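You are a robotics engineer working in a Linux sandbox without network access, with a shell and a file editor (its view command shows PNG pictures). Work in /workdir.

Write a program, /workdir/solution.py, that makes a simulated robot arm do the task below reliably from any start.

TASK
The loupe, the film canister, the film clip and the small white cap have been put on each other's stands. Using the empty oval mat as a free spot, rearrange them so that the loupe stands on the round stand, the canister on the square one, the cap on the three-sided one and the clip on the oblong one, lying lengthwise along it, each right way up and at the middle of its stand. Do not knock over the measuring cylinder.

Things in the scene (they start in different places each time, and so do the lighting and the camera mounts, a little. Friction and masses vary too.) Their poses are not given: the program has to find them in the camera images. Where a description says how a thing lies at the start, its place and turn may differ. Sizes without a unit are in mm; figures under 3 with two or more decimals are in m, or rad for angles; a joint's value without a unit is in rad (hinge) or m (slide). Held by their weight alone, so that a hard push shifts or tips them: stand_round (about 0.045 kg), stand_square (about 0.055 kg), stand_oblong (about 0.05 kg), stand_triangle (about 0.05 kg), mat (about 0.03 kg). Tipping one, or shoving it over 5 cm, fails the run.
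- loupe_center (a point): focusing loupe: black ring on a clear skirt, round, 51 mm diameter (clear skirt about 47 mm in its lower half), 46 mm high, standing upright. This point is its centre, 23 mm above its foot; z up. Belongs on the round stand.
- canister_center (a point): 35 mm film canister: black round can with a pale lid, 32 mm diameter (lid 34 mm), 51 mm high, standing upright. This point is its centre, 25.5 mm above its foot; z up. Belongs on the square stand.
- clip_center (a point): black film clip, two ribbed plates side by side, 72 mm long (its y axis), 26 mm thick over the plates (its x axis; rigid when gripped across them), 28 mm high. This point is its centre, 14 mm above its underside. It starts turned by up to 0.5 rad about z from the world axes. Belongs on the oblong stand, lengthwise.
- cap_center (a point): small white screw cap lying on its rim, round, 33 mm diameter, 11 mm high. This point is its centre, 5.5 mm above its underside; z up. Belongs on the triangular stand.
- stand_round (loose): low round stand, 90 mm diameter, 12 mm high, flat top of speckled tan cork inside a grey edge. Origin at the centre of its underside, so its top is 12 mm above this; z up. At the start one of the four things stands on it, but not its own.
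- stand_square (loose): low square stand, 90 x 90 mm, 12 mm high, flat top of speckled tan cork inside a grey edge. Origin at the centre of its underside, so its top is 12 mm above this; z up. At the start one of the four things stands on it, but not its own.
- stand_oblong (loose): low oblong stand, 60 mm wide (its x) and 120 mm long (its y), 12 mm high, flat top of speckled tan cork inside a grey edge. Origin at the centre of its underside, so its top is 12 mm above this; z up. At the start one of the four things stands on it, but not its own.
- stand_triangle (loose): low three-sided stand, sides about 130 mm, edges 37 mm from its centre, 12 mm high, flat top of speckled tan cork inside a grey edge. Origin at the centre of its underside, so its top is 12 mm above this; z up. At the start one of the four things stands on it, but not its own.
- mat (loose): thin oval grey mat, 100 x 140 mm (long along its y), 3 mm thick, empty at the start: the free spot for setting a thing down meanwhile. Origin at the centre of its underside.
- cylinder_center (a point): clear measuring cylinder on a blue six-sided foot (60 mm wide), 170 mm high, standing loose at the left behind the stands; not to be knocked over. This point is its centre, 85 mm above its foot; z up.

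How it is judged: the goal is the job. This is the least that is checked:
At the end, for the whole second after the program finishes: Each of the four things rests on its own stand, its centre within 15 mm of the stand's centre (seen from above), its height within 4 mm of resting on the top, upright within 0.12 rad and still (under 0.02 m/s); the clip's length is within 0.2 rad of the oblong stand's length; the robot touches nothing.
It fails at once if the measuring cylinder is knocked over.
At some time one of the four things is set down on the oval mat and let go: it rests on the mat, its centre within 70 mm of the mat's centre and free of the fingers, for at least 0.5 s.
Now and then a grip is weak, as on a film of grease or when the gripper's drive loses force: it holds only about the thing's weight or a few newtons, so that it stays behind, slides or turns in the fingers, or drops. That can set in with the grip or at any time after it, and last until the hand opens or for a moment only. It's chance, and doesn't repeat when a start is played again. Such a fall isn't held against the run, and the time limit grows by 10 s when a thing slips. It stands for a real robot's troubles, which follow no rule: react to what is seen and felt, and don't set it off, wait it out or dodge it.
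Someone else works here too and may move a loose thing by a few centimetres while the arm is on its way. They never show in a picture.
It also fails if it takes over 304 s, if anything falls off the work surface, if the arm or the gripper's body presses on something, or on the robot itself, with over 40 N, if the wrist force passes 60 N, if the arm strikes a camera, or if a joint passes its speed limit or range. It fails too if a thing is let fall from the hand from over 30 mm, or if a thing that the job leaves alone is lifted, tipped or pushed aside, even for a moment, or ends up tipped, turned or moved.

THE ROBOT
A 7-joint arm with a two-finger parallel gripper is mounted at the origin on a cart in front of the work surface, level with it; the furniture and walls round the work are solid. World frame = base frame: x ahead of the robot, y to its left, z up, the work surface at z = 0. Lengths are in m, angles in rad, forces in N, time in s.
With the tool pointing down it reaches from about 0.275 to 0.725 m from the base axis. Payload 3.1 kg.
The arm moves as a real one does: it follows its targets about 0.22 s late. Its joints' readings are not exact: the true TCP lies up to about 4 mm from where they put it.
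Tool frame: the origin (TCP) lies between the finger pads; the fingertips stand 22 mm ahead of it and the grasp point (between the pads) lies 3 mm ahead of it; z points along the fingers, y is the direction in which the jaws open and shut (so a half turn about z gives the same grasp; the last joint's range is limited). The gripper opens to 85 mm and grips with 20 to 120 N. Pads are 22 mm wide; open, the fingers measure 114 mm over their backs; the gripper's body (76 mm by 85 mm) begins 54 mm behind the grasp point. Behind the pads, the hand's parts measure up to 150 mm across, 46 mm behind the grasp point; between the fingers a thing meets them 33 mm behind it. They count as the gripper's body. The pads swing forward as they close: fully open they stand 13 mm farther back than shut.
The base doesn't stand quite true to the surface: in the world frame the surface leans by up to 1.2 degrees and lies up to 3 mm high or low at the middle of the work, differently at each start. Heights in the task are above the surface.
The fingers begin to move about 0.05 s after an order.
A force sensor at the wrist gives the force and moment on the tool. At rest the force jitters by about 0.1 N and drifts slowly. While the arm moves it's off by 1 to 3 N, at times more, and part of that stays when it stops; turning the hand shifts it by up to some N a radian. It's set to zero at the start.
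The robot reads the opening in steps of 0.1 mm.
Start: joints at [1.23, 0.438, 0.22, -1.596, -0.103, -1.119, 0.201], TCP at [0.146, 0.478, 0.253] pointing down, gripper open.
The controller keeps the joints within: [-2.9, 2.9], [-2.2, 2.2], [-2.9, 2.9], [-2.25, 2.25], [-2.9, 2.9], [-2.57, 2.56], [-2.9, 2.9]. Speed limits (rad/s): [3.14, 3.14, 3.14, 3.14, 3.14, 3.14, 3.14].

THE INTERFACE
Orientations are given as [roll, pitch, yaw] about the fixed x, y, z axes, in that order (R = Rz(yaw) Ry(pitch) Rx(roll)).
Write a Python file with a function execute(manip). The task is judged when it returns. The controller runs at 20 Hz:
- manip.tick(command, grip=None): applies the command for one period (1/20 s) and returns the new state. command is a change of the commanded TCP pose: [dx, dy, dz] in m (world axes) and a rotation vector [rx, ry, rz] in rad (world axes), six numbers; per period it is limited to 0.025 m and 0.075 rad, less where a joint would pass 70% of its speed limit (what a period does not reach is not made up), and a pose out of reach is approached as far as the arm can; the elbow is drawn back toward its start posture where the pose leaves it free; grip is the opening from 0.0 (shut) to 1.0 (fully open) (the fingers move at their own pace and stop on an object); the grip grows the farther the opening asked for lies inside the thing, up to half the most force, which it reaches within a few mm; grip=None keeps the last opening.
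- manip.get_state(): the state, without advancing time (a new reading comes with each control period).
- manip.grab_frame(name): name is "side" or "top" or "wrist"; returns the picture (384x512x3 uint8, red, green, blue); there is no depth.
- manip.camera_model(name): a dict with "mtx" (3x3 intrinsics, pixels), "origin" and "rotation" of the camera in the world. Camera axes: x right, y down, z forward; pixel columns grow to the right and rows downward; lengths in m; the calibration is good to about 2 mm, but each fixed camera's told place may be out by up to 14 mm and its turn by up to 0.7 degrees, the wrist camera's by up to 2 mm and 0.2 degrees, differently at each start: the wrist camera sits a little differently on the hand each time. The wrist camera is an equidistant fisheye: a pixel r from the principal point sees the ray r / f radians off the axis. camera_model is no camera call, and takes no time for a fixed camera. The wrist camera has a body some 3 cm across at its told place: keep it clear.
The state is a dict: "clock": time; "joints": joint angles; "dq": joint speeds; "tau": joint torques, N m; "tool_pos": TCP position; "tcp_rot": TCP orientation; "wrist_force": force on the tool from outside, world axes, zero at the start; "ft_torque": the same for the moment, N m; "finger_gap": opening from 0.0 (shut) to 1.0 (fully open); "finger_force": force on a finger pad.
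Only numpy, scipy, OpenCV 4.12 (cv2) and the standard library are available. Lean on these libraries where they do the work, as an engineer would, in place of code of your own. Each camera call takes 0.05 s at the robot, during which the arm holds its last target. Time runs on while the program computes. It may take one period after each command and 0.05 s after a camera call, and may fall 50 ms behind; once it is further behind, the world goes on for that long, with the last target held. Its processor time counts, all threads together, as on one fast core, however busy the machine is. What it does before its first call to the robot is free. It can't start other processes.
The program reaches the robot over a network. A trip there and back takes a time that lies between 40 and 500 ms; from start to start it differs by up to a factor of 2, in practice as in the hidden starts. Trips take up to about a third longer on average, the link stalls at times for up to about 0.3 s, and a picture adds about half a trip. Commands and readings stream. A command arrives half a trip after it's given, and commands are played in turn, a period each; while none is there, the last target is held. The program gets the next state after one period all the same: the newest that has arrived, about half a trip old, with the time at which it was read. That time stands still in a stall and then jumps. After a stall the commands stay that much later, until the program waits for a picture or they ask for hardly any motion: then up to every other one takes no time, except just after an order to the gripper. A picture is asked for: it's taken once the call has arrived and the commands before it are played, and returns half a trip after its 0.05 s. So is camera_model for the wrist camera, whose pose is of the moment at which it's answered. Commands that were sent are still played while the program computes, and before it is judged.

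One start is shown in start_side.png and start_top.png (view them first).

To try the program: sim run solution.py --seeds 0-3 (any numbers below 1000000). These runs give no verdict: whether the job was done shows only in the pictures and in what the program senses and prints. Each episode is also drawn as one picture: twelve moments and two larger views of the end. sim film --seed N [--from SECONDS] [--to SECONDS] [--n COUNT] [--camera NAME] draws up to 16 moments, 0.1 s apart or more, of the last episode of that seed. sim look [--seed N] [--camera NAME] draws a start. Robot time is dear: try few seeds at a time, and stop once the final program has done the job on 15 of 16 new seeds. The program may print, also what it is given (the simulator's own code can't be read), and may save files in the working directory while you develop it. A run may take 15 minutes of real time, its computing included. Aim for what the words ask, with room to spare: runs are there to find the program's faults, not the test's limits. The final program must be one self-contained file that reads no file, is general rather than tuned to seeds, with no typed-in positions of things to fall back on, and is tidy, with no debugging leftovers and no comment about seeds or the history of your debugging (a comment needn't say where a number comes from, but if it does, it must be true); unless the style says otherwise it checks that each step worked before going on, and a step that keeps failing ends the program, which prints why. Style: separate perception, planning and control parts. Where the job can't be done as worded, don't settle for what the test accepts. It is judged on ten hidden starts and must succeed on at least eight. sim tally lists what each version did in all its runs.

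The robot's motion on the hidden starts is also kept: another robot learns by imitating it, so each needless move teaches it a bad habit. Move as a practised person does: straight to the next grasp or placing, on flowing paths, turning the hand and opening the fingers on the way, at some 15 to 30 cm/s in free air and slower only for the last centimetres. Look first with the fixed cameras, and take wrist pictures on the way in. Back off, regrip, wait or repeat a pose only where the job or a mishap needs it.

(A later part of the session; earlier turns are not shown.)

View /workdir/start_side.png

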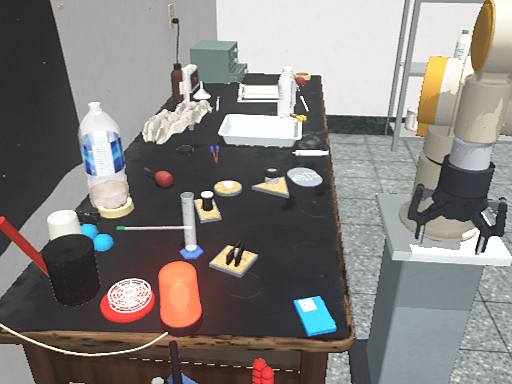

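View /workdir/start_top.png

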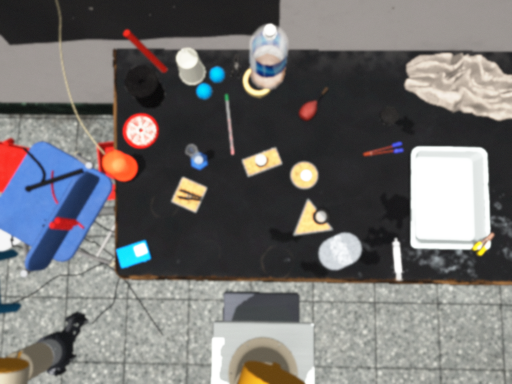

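```bash
cd /workdir; mkdir -p src; cat > src/a_head.py <<'E'
"""Put the loupe, the canister, the clip and the cap on their own stands, by way of the mat.

Parts: the scene model, perception (pictures -> scene), planning (scene -> moves and paths),
control (paths -> robot) and the job, which ties them together. Units are m, rad, N and s.
"""
import itertools
from dataclasses import dataclass, field, replace

import cv2
import numpy as np
from scipy.optimize import least_squares, linear_sum_assignment
from scipy.spatial.transform import Rotation

cv2.setNumThreads(1)


class JobFailed(Exception):
    """A step cannot be done, or keeps failing."""


# ======================================================================================
# Scene model
# ======================================================================================

UP = np.array([0.0, 0.0, 1.0])
DARK, PALE, CORK, HIDDEN = range(4)      # what a pixel shows


def turn(yaw, pitch=0.0, roll=0.0):
    return Rotation.from_euler("xyz", [roll, pitch, yaw]).as_matrix()


def wrap(angle, period=2 * np.pi):
    return (angle + period / 2) % period - period / 2


def flat_distance(a, b):
    return float(np.hypot(a[0] - b[0], a[1] - b[1]))


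def circle(radius, count=32):
    angles = np.arange(count) * 2 * np.pi / count
    return radius * np.c_[np.cos(angles), np.sin(angles)]


def rectangle(half_x, half_y):
    return np.array([[1, 1], [-1, 1], [-1, -1], [1, -1]]) * [half_x, half_y]


def oval(radius, half_length):
    points = circle(radius, 48) @ turn(np.pi / 48)[:2, :2].T
    points[:, 1] += np.sign(points[:, 1]) * (half_length - radius)
    return points


def prism(outline, low, high):
    return np.vstack([np.c_[outline, np.full(len(outline), z)] for z in (low, high)])


@dataclass(frozen=True)
class PlaceShape:
    outline: np.ndarray      # outer edge, anticlockwise
    face: np.ndarray         # edge of the coloured top face
    colour: int
    height: float
    symmetry: float          # smallest turn that leaves it looking the same; 0 if round


@dataclass(frozen=True)
class ThingShape:
    home: str
    width: float             # between the jaws
    height: float
    radius: float            # seen from above
    tip_height: float        # of the fingertips above its underside, when gripped
    parts: tuple             # (colour, corners about its centre) of its convex pieces


def clip_plate(side):
    outline = np.array([[0.0015, -0.036], [0.007, -0.036], [0.0145, 0.036], [0.008, 0.036]])
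    return prism(outline * [side, 1], -0.014, 0.014)


PLACES = {
    "round": PlaceShape(circle(0.045), circle(0.041, 48), CORK, 0.012, 0.0),
    "square": PlaceShape(rectangle(0.045, 0.045), rectangle(0.041, 0.041), CORK, 0.012, np.pi / 2),
    "oblong": PlaceShape(rectangle(0.03, 0.06), rectangle(0.026, 0.056), CORK, 0.012, np.pi),
    "triangle": PlaceShape(circle(0.075, 3), circle(0.067, 3), CORK, 0.012, 2 * np.pi / 3),
    "mat": PlaceShape(oval(0.05, 0.07), oval(0.05, 0.07), PALE, 0.003, np.pi),
}
STANDS = [name for name in PLACES if name != "mat"]

THINGS = {
    "loupe": ThingShape("round", 0.051, 0.046, 0.0255, 0.014, (
        (PALE, prism(circle(0.0235), -0.023, 0.0)),
        (DARK, prism(circle(0.0255), 0.0, 0.022)),
        (PALE, prism(circle(0.016), 0.021, 0.021)))),
    "canister": ThingShape("square", 0.033, 0.051, 0.017, 0.016, (
        (DARK, prism(circle(0.016), -0.0255, 0.02)),
        (PALE, prism(circle(0.017), 0.02, 0.0255)))),
    "clip": ThingShape("oblong", 0.026, 0.028, 0.037, 0.005, (
        (DARK, clip_plate(-1)),
        (DARK, clip_plate(1)),
        (PALE, prism(circle(0.0055) + [0, -0.002], 0.012, 0.013)))),
    "cap": ThingShape("triangle", 0.033, 0.011, 0.0165, 0.003, (
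        (PALE, prism(circle(0.0165), -0.0055, 0.0055)),)),
}

CYLINDER_HEIGHT, CYLINDER_RADIUS, CYLINDER_FOOT_RADIUS = 0.17, 0.016, 0.032
FULL_GAP = 0.085


def fingertip_reach(gap):
    """How far the fingertips stand ahead of the TCP; they swing back on an arc as they open."""
    link, pivot = 0.057, 0.0055
    return 0.022 + np.sqrt(link ** 2 - (gap / 2 - pivot) ** 2) - np.sqrt(link ** 2 - pivot ** 2)


@dataclass
class Place:
    """A stand or the mat; pos is the middle of its top."""
    name: str
    pos: np.ndarray
    yaw: float

    @property
    def shape(self):
        return PLACES[self.name]

    def solids(self):
        rot = turn(self.yaw)
        return [(PALE, prism(self.shape.outline, -self.shape.height, 0) @ rot.T + self.pos),
                (self.shape.colour, prism(self.shape.face, 0, 0) @ rot.T + self.pos)]

    def depth_inside(self, point):
        """How far the point lies inside the outline, seen from above; negative outside."""
        x, y, _ = 1000 * (point - self.pos) @ turn(self.yaw)
        return cv2.pointPolygonTest(np.float32(1000 * self.shape.outline), (x, y), True) / 1000


@dataclass
class Thing:
    """One of the four things; pos is its centre."""
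    name: str
    pos: np.ndarray
    rot: np.ndarray

    @property
    def shape(self):
        return THINGS[self.name]

    @property
    def yaw(self):
        return float(np.arctan2(-self.rot[0, 1], self.rot[1, 1]))

    @property
    def upright(self):
        return self.rot[2, 2] > 0.7

    @property
    def underside(self):
        return min(corners[:, 2].min() for _, corners in self.solids())

    def solids(self):
        return [(colour, corners @ self.rot.T + self.pos) for colour, corners in self.shape.parts]


@dataclass
class Scene:
    places: dict
    things: dict = field(default_factory=dict)       # those that are not in the hand
    cylinder: np.ndarray = None
    seen_close: set = field(default_factory=set)     # what the wrist camera has located
    levels: list = field(default_factory=list)       # readings (x, y, z, error) of the surface

    def surface(self, point):
        """Height of the work surface: a plane through the readings, near ones counting most."""
        rows, values = [np.diag([1 / 0.006, 1 / 0.012, 1 / 0.012])], [np.zeros(3)]
        for x, y, z, error in self.levels:
            weight = 1 / np.hypot(error, 0.008 * flat_distance((x, y), point))
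            rows.append(weight * np.array([[1, x - point[0], y - point[1]]]))
            values.append([weight * z])
        return np.linalg.lstsq(np.vstack(rows), np.concatenate(values), rcond=None)[0][0]

    def place_under(self, point):
        return next((p for p in self.places.values() if p.depth_inside(point) > 0), None)

    def floor(self, point):
        """Height of whatever a thing at this point rests on."""
        place = self.place_under(point)
        return place.pos[2] if place else self.surface(point)


E
cat > src/b_perc.py <<'E'
# ======================================================================================
# Perception
# ======================================================================================

@dataclass
class View:
    """A picture and the camera that took it."""
    image: np.ndarray
    mtx: np.ndarray
    origin: np.ndarray
    rot: np.ndarray
    fisheye: bool = False
    blockers: tuple = ()         # convex pieces of the robot that hide the scene

    def project(self, points):
        rays = (points - self.origin) @ self.rot
        if self.fisheye:
            off_axis = np.hypot(rays[..., 0], rays[..., 1]) + 1e-9
            scale = np.arctan2(off_axis, rays[..., 2]) / off_axis
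        else:
            scale = 1 / rays[..., 2]
        return rays[..., :2] * scale[..., None] * self.mtx[0, 0] + self.mtx[:2, 2]

    def in_frame(self, pixels):
        height, width = self.image.shape[:2]
        u, v = pixels[..., 0], pixels[..., 1]
        return (u > 1) & (u < width - 2) & (v > 1) & (v < height - 2)

    def pixel_size(self, point):
        return np.linalg.norm(point - self.origin) / self.mtx[0, 0]


def ramp(values, middle, half_width):
    return np.clip(0.5 + (values - middle) / (2 * half_width), 0, 1).astype(np.float32)


class Canvas:
    """A square of a level plane, on which solids are drawn as a camera sees them."""

    def __init__(self, view, centre, half_size, step):
        self.view, self.centre, self.step = view, np.asarray(centre, float), step
        self.half = int(np.ceil(half_size / step))
        self.size = 2 * self.half + 1

    def cells(self, points):
        """(column, row) at which the rays to the points cross the plane."""
        origin = self.view.origin
        rays = points - origin
        stretch = (origin[2] - self.centre[2]) / np.maximum(-rays[..., 2:], 0.01)
        return (origin[:2] + rays[..., :2] * stretch - self.centre[:2]) / self.step + self.half

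    def draw(self, solids, blank):
        labels = np.full((self.size, self.size), blank, np.uint8)
        for colour, corners in solids:
            hull = cv2.convexHull(np.int32(np.round(16 * self.cells(corners))))
            cv2.fillConvexPoly(labels, hull, colour, shift=4)
        return labels


class Patch(Canvas):
    """A part of a picture laid out on a level plane, its pixels sorted by colour."""

    def __init__(self, view, centre, half_size, step):
        super().__init__(view, centre, half_size, step)
        x, y = np.meshgrid(*[(np.arange(self.size) - self.half) * step] * 2)
        self.points = np.dstack([x, y, 0 * x]) + self.centre
        pixels = np.float32(view.project(self.points))
        self.rgb = np.float32(cv2.remap(view.image, pixels, None, cv2.INTER_LINEAR))
        self.visible = view.in_frame(pixels)
        self.hide(view.blockers)

        red, green, blue = cv2.split(self.rgb)
        self.brightness = np.maximum(red, green)
        self.warmth = red - blue
        dark_level = np.clip(1.45 * np.median(view.image[::8, ::8, 1]), 65, 90)
        lit = ramp(self.brightness, dark_level, 12)
        tint = self.warmth / (red + green + blue + 30)
        tan = (tint > 0.05) & (lit > 0.9) & (green > 0.6 * red)
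        cork_tint = np.median(tint[tan]) if tan.sum() * step ** 2 > 1e-3 else 0.16
        cork_tint = max(cork_tint, 0.1)
        cork = lit * ramp(tint, 0.5 * cork_tint, 0.15 * cork_tint)
        self.shows = {DARK: 1 - lit, PALE: lit - cork, CORK: cork}

    def hide(self, pieces):
        self.visible &= self.draw([(HIDDEN, corners) for corners in pieces], DARK) != HIDDEN

    def peak(self, scores):
        """Best value of a map of template scores, and where it lies in the world."""
        _, best, _, cell = cv2.minMaxLoc(scores)
        return best, self.centre + np.r_[np.array(cell) - len(scores) // 2, 0] * self.step


# ---- stands and mat

def edge_template(shape, yaw, step):
    """Rewards the face's colour just inside its edge and penalises it just outside."""
    half, band = int(0.082 / step), 0.0075 / step
    inside = np.zeros((2 * half + 1,) * 2, np.uint8)
    corners = shape.face @ turn(yaw)[:2, :2].T / step + half
    cv2.fillConvexPoly(inside, np.int32(np.round(16 * corners)), 1, shift=4)
    inner, outer = [(mask > 0) & (cv2.distanceTransform(mask, cv2.DIST_L2, 3) <= band)
                    for mask in (inside, 1 - inside)]
    return np.float32(inner / inner.sum() - outer / outer.sum())


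def search_place(patch, name):
    """Roughly the best-matching pose of a stand or the mat in the patch, with its score."""
    shape = PLACES[name]
    face = np.where(patch.visible, patch.shows[shape.colour], np.float32(0.3))
    found = []
    for yaw in np.arange(0, shape.symmetry or 0.1, np.pi / 18):
        template = edge_template(shape, yaw, patch.step)
        score, pos = patch.peak(cv2.matchTemplate(face, template, cv2.TM_CCORR))
        found.append((score, Place(name, pos, yaw)))
    return max(found, key=lambda item: item[0])


def edge_points(outline):
    """Points every few millimetres along an outline, and its outward normals there."""
    points, normals = [], []
    for start, end in zip(outline, np.roll(outline, -1, axis=0)):
        along = end - start
        length = np.linalg.norm(along)
        for distance in np.arange(0.005, length - 0.004, 0.003) if length > 0.02 else [length / 2]:
            points.append([*(start + along * distance / length), 0])
            normals.append([along[1] / length, -along[0] / length, 0])
    return np.array(points), np.array(normals)


EDGES = {name: edge_points(shape.face) for name, shape in PLACES.items()}


@dataclass
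class PlaceFit:
    place: Place
    coverage: float          # share of the edge that was found
    firmness: float          # how well that share pins the position in its worst direction
    height: float            # of the top, going by its apparent size
    height_error: float

    @property
    def sound(self):
        return self.coverage > 0.3 and self.firmness > 0.06


def fit_place(view, guess, clutter=()):
    """Fit the edge of a top face to the picture, from a guess that is a few millimetres out."""
    shape, pixel = guess.shape, view.pixel_size(guess.pos)
    patch = Patch(view, guess.pos, 0.085, max(0.0008, pixel / 2))
    patch.hide(clutter)
    contrast = patch.warmth if shape.colour == CORK else patch.brightness
    layers = np.dstack([contrast, patch.shows[shape.colour], np.float32(patch.visible)])
    model, normals = EDGES[guess.name]
    rot = turn(guess.yaw)
    offsets = np.linspace(-1, 1, 29) * (0.005 + 2 * pixel)
    lines = (model[:, None] + offsets[:, None] * normals[:, None]) @ rot.T + guess.pos
    samples = cv2.remap(layers, np.float32(patch.cells(lines)), None, cv2.INTER_LINEAR)
    contrast, colour, visible = samples.transpose(2, 0, 1)

    # Each edge point lies where the colour ends, at the centre of the fall in contrast there.
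    span = int(np.ceil(1.8 * pixel / (offsets[1] - offsets[0])))
    ending = colour[:, :-2 * span] - colour[:, 2 * span:]
    first = np.argmax(ending * (contrast[:, :-2 * span] - contrast[:, 2 * span:]).clip(0), axis=1)
    rows, window = np.arange(len(model))[:, None], first[:, None] + np.arange(2 * span + 1)
    fall = (-np.diff(contrast[rows, window])).clip(1e-6) ** 2
    shift = (fall * (offsets[window[:, 1:]] + offsets[window[:, :-1]]) / 2).sum(1) / fall.sum(1)
    good = (ending[rows[:, 0], first] > 0.55) & (visible[rows, window].min(axis=1) > 0.99)
    if good.sum() < 10:
        return PlaceFit(guess, 0.0, 0.0, guess.pos[2], 1.0)

    # Shift, turn and change of size, all small, are linear in the edge points' displacements.
    model, normals, shift = model[good], normals[good], shift[good]
    design = np.c_[normals[:, :2], np.cross(model, normals)[:, 2] * (shape.symmetry > 0),
                   (model * normals).sum(axis=1)]
    design = np.vstack([design, np.diag([0.02, 0.02, 0.001, 0.003])])
    shift = np.r_[shift, np.zeros(4)]

    def solve(matrix):
        return least_squares(lambda x: (matrix @ x - shift) / pixel,
                             np.linalg.lstsq(matrix, shift, rcond=None)[0],
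                             jac=lambda x: matrix / pixel, loss="cauchy", f_scale=0.4,
                             x_scale="jac", max_nfev=20)

    free = solve(design)
    agree = np.abs(free.fun[:-4]) < 0.8
    used = design[np.r_[agree, [True] * 4]]
    depth = view.origin[2] - guess.pos[2]
    error = pixel * depth * np.hypot(0.5 * np.sqrt(np.linalg.inv(used.T @ used)[3, 3]), 3.0)
    dx, dy, dyaw = free.x[:3] if error < 0.001 else solve(design[:, :3]).x
    spread = normals[agree, :2].T @ normals[agree, :2] / len(good)
    return PlaceFit(Place(guess.name, guess.pos + rot @ [dx, dy, 0], guess.yaw + dyaw),
                    agree.sum() / len(good), np.linalg.eigvalsh(spread)[0],
                    view.origin[2] - depth / (1 + free.x[3]), error)


def locate_place(view, guess, radius, clutter=()):
    """Find a stand or the mat within the radius of where it is believed to be."""
    fit = fit_place(view, guess, clutter)
    if fit.coverage < 0.7:
        patch = Patch(view, guess.pos, 0.082 + radius, 0.0025)
        patch.hide(clutter)
        other = fit_place(view, search_place(patch, guess.name)[1], clutter)
        fit = max(fit, other, key=lambda f: f.coverage)
    return fit_place(view, fit.place, clutter) if fit.coverage else fit


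# ---- things

class ThingFinder:
    """Scores poses of a thing by how much better it explains a patch than the bare scene does."""

    def __init__(self, view, scene, guess, radius, step):
        self.guess = guess
        slant = flat_distance(view.origin, guess.pos) / (view.origin[2] - guess.pos[2])
        extent = 1.25 * (max(guess.shape.radius, guess.shape.height * 0.6)
                         + slant * guess.shape.height / 2)
        self.stencil = Canvas(view, guess.pos, extent, step)
        self.patch = patch = Patch(view, guess.pos, extent + radius, step)
        patch.hide([corners for other in scene.things.values() if other.name != guess.name
                    for _, corners in other.solids()])
        behind = patch.draw([s for place in scene.places.values() for s in place.solids()], DARK)
        explained = np.choose(behind, [patch.shows[colour] for colour in (DARK, PALE, CORK)])
        gains = {colour: 1.2 * patch.shows[colour] - 0.2 - explained for colour in (DARK, PALE)}

        # On the dark bench a black thing shows only as a departure from the even tone round it.
        tone = cv2.medianBlur(np.uint8(patch.brightness), 2 * int(0.025 / step) + 1)
        departure = ramp(np.abs(patch.brightness - tone) / (tone + 10.0), 0.15, 0.1)
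        gains[DARK] += (behind == DARK) * patch.shows[DARK] * (0.7 * departure - 0.15)
        self.gains = {colour: np.float32(gain * patch.visible) for colour, gain in gains.items()}

    def best(self, rots):
        """(score, thing) for the best position over all the given orientations."""
        found = []
        for rot in rots:
            thing = replace(self.guess, rot=rot)
            ray = thing.pos - self.patch.view.origin
            far_first = sorted(thing.solids(), key=lambda solid: -solid[1].mean(axis=0) @ ray)
            labels = self.stencil.draw(far_first, HIDDEN)
            scores = sum(cv2.matchTemplate(gain, np.float32(labels == colour), cv2.TM_CCORR)
                         for colour, gain in self.gains.items())
            score, thing.pos = self.patch.peak(scores)
            found.append((score / np.count_nonzero(labels != HIDDEN), thing))
        return max(found, key=lambda item: item[0])


def has_heading(thing):
    return thing.name == "clip" or not thing.upright


def search_thing(view, scene, guess, radius):
    """Rough (score, thing) within the radius of the guess, turned any way about the vertical."""
    yaws = np.arange(24) * np.pi / 12 if has_heading(guess) else [0.0]
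    return ThingFinder(view, scene, guess, radius, 0.0015).best([turn(a) @ guess.rot for a in yaws])


def refine_thing(view, scene, guess, radius=0.006):
    yaws = np.linspace(-0.18, 0.18, 13) if has_heading(guess) else [0.0]
    return ThingFinder(view, scene, guess, radius, 0.0007).best([turn(a) @ guess.rot for a in yaws])


def standing(name, foot):
    return Thing(name, foot + UP * THINGS[name].height / 2, np.eye(3))


def find_cylinder(view, centre, half_size):
    """The measuring cylinder's blue foot, or None if it is not in full view."""
    patch = Patch(view, centre, half_size, 0.002)
    red, green, blue = cv2.split(patch.rgb)
    mask = (blue > 70) & (blue > 1.45 * red) & (green < 0.8 * blue) & (green > 1.2 * red)
    mask &= green - red < 0.42 * blue
    mask = cv2.morphologyEx(np.uint8(mask & patch.visible), cv2.MORPH_CLOSE, np.ones((5, 5)))
    found = []
    for contour in cv2.findContours(mask, cv2.RETR_EXTERNAL, cv2.CHAIN_APPROX_SIMPLE)[0]:
        (column, row), radius = cv2.minEnclosingCircle(contour)
        misfit = abs(radius * patch.step - CYLINDER_FOOT_RADIUS)
        if misfit < 0.007 and cv2.contourArea(cv2.convexHull(contour)) > 2.0 * radius ** 2:
            found.append((misfit, patch.points[round(row), round(column)]))
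    return min(found, key=lambda item: item[0])[1] if found else None


# ---- the whole scene

def survey(top, side):
    """The scene as the two fixed cameras show it."""
    middle = np.array([0.5, 0.0, 0.01])
    patch = Patch(top, middle, 0.46, 0.003)
    x, y = patch.points[..., 0], patch.points[..., 1]
    patch.visible &= (x > 0.24) & (np.hypot(x, y) < 0.84)       # the bench, as far as the arm gets
    scene = Scene({})
    found = {name: search_place(patch, name) for name in PLACES}
    while found:
        name = max(found, key=lambda n: found[n][0])
        score, place = found.pop(name)
        if scene.place_under(place.pos):
            found[name] = search_place(patch, name)
            continue
        if score < 0.3:
            raise JobFailed(f"the top camera does not show the {name} place")
        place.pos[2] = place.shape.height
        scene.places[name] = fit_place(top, place).place
        patch.visible &= np.hypot(x - place.pos[0], y - place.pos[1]) > 0.065

    scene.cylinder = find_cylinder(top, middle + [0, 0.25, 0], 0.26)    # the left half of the work
    if scene.cylinder is None:
        raise JobFailed("the top camera does not show the measuring cylinder")

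    # The two cameras' errors differ, so the side view gets stand positions of its own.
    from_side = Scene({n: locate_place(side, scene.places[n], 0.06).place for n in STANDS})
    names, scores, candidates = list(THINGS), np.full((4, 4), -9.0), {}
    for (i, name), (j, stand) in itertools.product(enumerate(names), enumerate(STANDS)):
        if stand != THINGS[name].home:
            centre = scene.places[stand].pos
            score, thing = search_thing(top, scene, standing(name, centre), 0.035)
            shifted = replace(thing, pos=thing.pos - centre + from_side.places[stand].pos)
            side_score, _ = ThingFinder(side, from_side, shifted, 0.008, 0.002).best([thing.rot])
            scores[i, j], candidates[i, j] = score + side_score, thing
    for i, j in zip(*linear_sum_assignment(-scores)):
        scene.things[names[i]] = candidates[i, j]
    return scene


E
cat > t1.py <<'E'
import pickle,glob,time
exec(open('src/a_head.py').read()+open('src/b_perc.py').read())
np.set_printoptions(precision=4,suppress=True,linewidth=160)
def V(im,m,f=False): return View(im,m['mtx'],m['origin'],Rotation.from_euler('xyz',m['rotation']).as_matrix(),f)
def ov(v,objs,k=2,cyl=None):
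    im=cv2.resize(v.image,None,fx=k,fy=k)
    for o in objs:
        for c,p in o.solids(): cv2.polylines(im,[cv2.convexHull(np.int32((v.project(p)+.5)*k*16-8))],True,{'cap':(255,0,0),'canister':(0,0,255)}.get(o.name,(0,255,0)),1,cv2.LINE_AA,4)
    if cyl is not None: cv2.circle(im,np.int32(v.project(cyl)*k).tolist(),4,(255,0,255),-1)
    return im
o=pickle.load(open(glob.glob('d/ex_*')[0],'rb'))
t=time.time(); sc=survey(V(*o['top']),V(*o['side'])); print(time.time()-t,sc)
ims=[];rows=[]
for i,(im,m,s) in enumerate(o['w']):
    v=V(im,m,True); objs=[]
    for n,p in sc.places.items():
        if not v.in_frame(v.project(p.pos)): continue
        t=time.time(); f=locate_place(v,p,.05)
        if f.sound:
            q=v.origin+(f.place.pos-v.origin)*(v.origin[2]-f.height)/(v.origin[2]-f.place.pos[2])
            rows.append((n,i,q,np.array([f.place.yaw,f.coverage,f.firmness,f.height_error,v.origin[2],time.time()-t]))); sc.places[n]=f.place; objs.append(f.place)
    for n,th in sc.things.items():
        t=time.time(); a,g=search_thing(v,sc,th,.04); a,g=refine_thing(v,sc,g)
        if a>.3: rows.append((n,i,g.pos,np.array([g.yaw,a,time.time()-t]))); objs.append(g); sc.things[n]=g
    ims.append(ov(v,objs))
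for r in sorted(rows,key=lambda r:r[:2]): print(*r)
cv2.imwrite('d/m.png',np.vstack([np.hstack([ims[0],ims[2]]),np.hstack([ims[4],ims[6]])])[...,::-1])
fs=sorted(glob.glob('pics/look_*'),key=lambda f:int(f[10:-4]));c=[]
m=dict(o['top'][1]); m['origin']=np.array([.42,.03,1.39]); m['rotation']=np.array([-3.065,0,-1.571])
for f in fs:
    v=V(cv2.imread(f)[...,::-1].copy(),m)
    try: s=survey(v,v); im=ov(v,[*s.places.values(),*s.things.values()],1.4,s.cylinder)
    except JobFailed as e: print(f,e); im=ov(v,[],1.4)
    c.append(im[150:390,160:550])
cv2.imwrite('d/m2.png',np.vstack([np.hstack(c[i:i+5]) for i in range(0,30,5)])[...,::-1])
E
OMP_NUM_THREADS=1 python3 t1.py
```

View /workdir/d/m.png

View /workdir/d/m2.png

```text
0.2849557399749756 Scene(places={'mat': Place(name='mat', pos=array([0.3918, 0.2339, 0.003 ]), yaw=np.float64(2.741870999485383)), 'round': Place(name='round', pos=array([ 0.4544, -0.1222,  0.012 ]), yaw=np.float64(0.0)), 'square': Place(name='square', pos=array([0.6059, 0.0294, 0.012 ]), yaw=np.float64(1.2552704672448796)), 'triangle': Place(name='triangle', pos=array([ 0.7023, -0.1545,  0.012 ]), yaw=np.float64(1.9673037544657939)), 'oblong': Place(name='oblong', pos=array([ 0.5648, -0.1441,  0.012 ]), yaw=np.float64(2.854650151711437))}, things={'loupe': Thing(name='loupe', pos=array([ 0.5738, -0.1441,  0.035 ]), rot=array([[1., 0., 0.],
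       [0., 1., 0.],
       [0., 0., 1.]])), 'canister': Thing(name='canister', pos=array([ 0.6858, -0.123 ,  0.0375]), rot=array([[1., 0., 0.],
       [0., 1., 0.],
       [0., 0., 1.]])), 'clip': Thing(name='clip', pos=array([ 0.5714, -0.0051,  0.026 ]), rot=array([[-0.2588,  0.9659,  0.    ],
       [-0.9659, -0.2588,  0.    ],
       [ 0.    ,  0.    ,  1.    ]])), 'cap': Thing(name='cap', pos=array([ 0.4499, -0.1297,  0.0175]), rot=array([[1., 0., 0.],
       [0., 1., 0.],
       [0., 0., 1.]]))}, cylinder=array([0.624, 0.25 , 0.01 ]), seen_close=set(), levels=[])
canister 0 [ 0.6663 -0.1306  0.0375] [-0.      0.6543  0.0113]
canister 1 [ 0.6685 -0.1261  0.0375] [-0.      0.4422  0.0105]
canister 2 [ 0.6579 -0.1042  0.0375] [-0.      0.5814  0.0118]
canister 3 [ 0.6691 -0.1268  0.0375] [-0.      0.7392  0.0095]
canister 4 [ 0.6676 -0.126   0.0375] [-0.      0.6762  0.0107]
canister 5 [ 0.6707 -0.1259  0.0375] [-0.      0.8219  0.0076]
canister 6 [ 0.67   -0.1251  0.0375] [-0.      0.7556  0.0084]
canister 7 [ 0.6708 -0.1258  0.0375] [-0.      0.6681  0.0083]
canister 8 [ 0.6738 -0.1242  0.0375] [-0.      0.6601  0.0084]
cap 0 [ 0.4312 -0.1365  0.0175] [-0.      0.8921  0.0047]
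cap 1 [ 0.4358 -0.1327  0.0175] [-0.      0.8912  0.0048]
cap 3 [ 0.4351 -0.1334  0.0175] [-0.      0.873   0.0043]
cap 4 [ 0.4366 -0.1327  0.0175] [-0.      0.8123  0.0045]
cap 5 [ 0.4374 -0.1327  0.0175] [-0.      0.854   0.0046]
cap 6 [ 0.4389 -0.1335  0.0175] [-0.      0.8716  0.0048]
cap 7 [ 0.4359 -0.1327  0.0175] [-0.      0.8638  0.005 ]
clip 7 [0.5909 0.0243 0.026 ] [0.1718 0.3799 0.0706]
clip 8 [0.5916 0.0251 0.026 ] [0.1718 0.493  0.0737]
loupe 0 [ 0.5528 -0.1516  0.035 ] [-0.      0.4157  0.01  ]
loupe 1 [ 0.5566 -0.1464  0.035 ] [-0.      0.7683  0.0101]
loupe 2 [ 0.5581 -0.1419  0.035 ] [-0.      0.3627  0.0123]
loupe 3 [ 0.5551 -0.1464  0.035 ] [-0.      0.3925  0.0078]
loupe 4 [ 0.553  -0.1441  0.035 ] [-0.      0.3661  0.0083]
loupe 5 [ 0.5583 -0.1456  0.035 ] [-0.      0.4953  0.0077]
loupe 6 [ 0.5583 -0.1441  0.035 ] [-0.      0.502   0.0081]
mat 0 [0.377  0.2235 0.0065] [2.7062 1.     0.3333 0.0017 0.3913 0.027 ]
mat 1 [0.3816 0.2258 0.0055] [2.7063 0.6389 0.2864 0.0016 0.3211 0.0245]
oblong 0 [ 0.5476 -0.1582  0.0043] [2.8554 0.74   0.27   0.0021 0.3913 0.0235]
oblong 1 [ 0.5462 -0.1598 -0.0018] [2.8564 0.48   0.15   0.002  0.3211 0.0249]
oblong 3 [ 0.5515 -0.1502  0.0022] [2.8522 0.82   0.3    0.0011 0.3213 0.0097]
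oblong 4 [ 0.5507 -0.1513  0.0026] [2.8547 0.78   0.3    0.0006 0.2313 0.0074]
oblong 5 [ 0.5504 -0.1489  0.002 ] [2.8581 0.76   0.3    0.0011 0.3214 0.0103]
oblong 6 [ 0.5486 -0.1501  0.0028] [2.8563 0.68   0.27   0.0006 0.2313 0.0241]
oblong 7 [ 0.5456 -0.1474  0.0041] [2.8522 0.8    0.3    0.0013 0.3211 0.0106]
oblong 8 [ 0.5469 -0.1473  0.0038] [2.8614 0.58   0.19   0.0008 0.2312 0.0231]
round 0 [ 0.4349 -0.1349  0.0031] [0.     1.     0.5    0.0021 0.3913 0.0147]
round 1 [ 0.437  -0.1296  0.0063] [0.     0.9792 0.4792 0.0016 0.3211 0.0095]
round 3 [ 0.4377 -0.1272  0.0029] [0.     1.     0.5    0.0012 0.3213 0.0115]
round 4 [ 0.438  -0.1284  0.0032] [0.     0.9792 0.4792 0.0006 0.2313 0.0075]
round 5 [ 0.4377 -0.1259  0.0047] [0.     1.     0.5    0.0013 0.3214 0.0098]
round 6 [ 0.4374 -0.127   0.0055] [-0.      0.7917  0.3187  0.0008  0.2313  0.0075]
round 7 [ 0.437  -0.126   0.0083] [-0.      0.9792  0.4792  0.0016  0.3211  0.01  ]
square 0 [0.589  0.0174 0.0045] [1.2356 0.95   0.45   0.0017 0.3913 0.0192]
square 1 [0.5889 0.0207 0.0045] [1.2564 0.93   0.44   0.0011 0.3211 0.0102]
square 2 [0.5877 0.0231 0.0042] [1.262  0.72   0.32   0.0006 0.2313 0.0084]
square 5 [0.5915 0.0275 0.0009] [1.2561 0.64   0.25   0.0012 0.3214 0.0217]
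square 7 [0.5856 0.028  0.0047] [1.2652 0.92   0.45   0.0013 0.3211 0.0114]
square 8 [0.5873 0.0285 0.0051] [1.2665 0.61   0.25   0.0008 0.2312 0.0184]
triangle 0 [ 0.6902 -0.1762 -0.0035] [1.9688 0.8056 0.3889 0.0023 0.3913 0.0208]
triangle 1 [ 0.6826 -0.1712 -0.006 ] [1.9778 0.5648 0.1578 0.0019 0.3211 0.0224]
triangle 3 [ 0.6938 -0.1614 -0.0049] [1.9699 0.7593 0.3051 0.0013 0.3213 0.0105]
triangle 4 [ 0.6924 -0.1641 -0.0029] [1.9702 0.7037 0.2367 0.0008 0.2313 0.0196]
triangle 5 [ 0.6908 -0.1597 -0.0049] [1.973  0.8333 0.3766 0.0012 0.3214 0.0101]
triangle 6 [ 0.6885 -0.1627 -0.0026] [1.9732 0.8241 0.3551 0.0006 0.2313 0.0072]
triangle 7 [ 0.6778 -0.1602 -0.0049] [1.9782 0.8333 0.3666 0.0011 0.3211 0.0108]
triangle 8 [ 0.6828 -0.159  -0.0028] [1.9794 0.8333 0.3605 0.0006 0.2312 0.0199]
```

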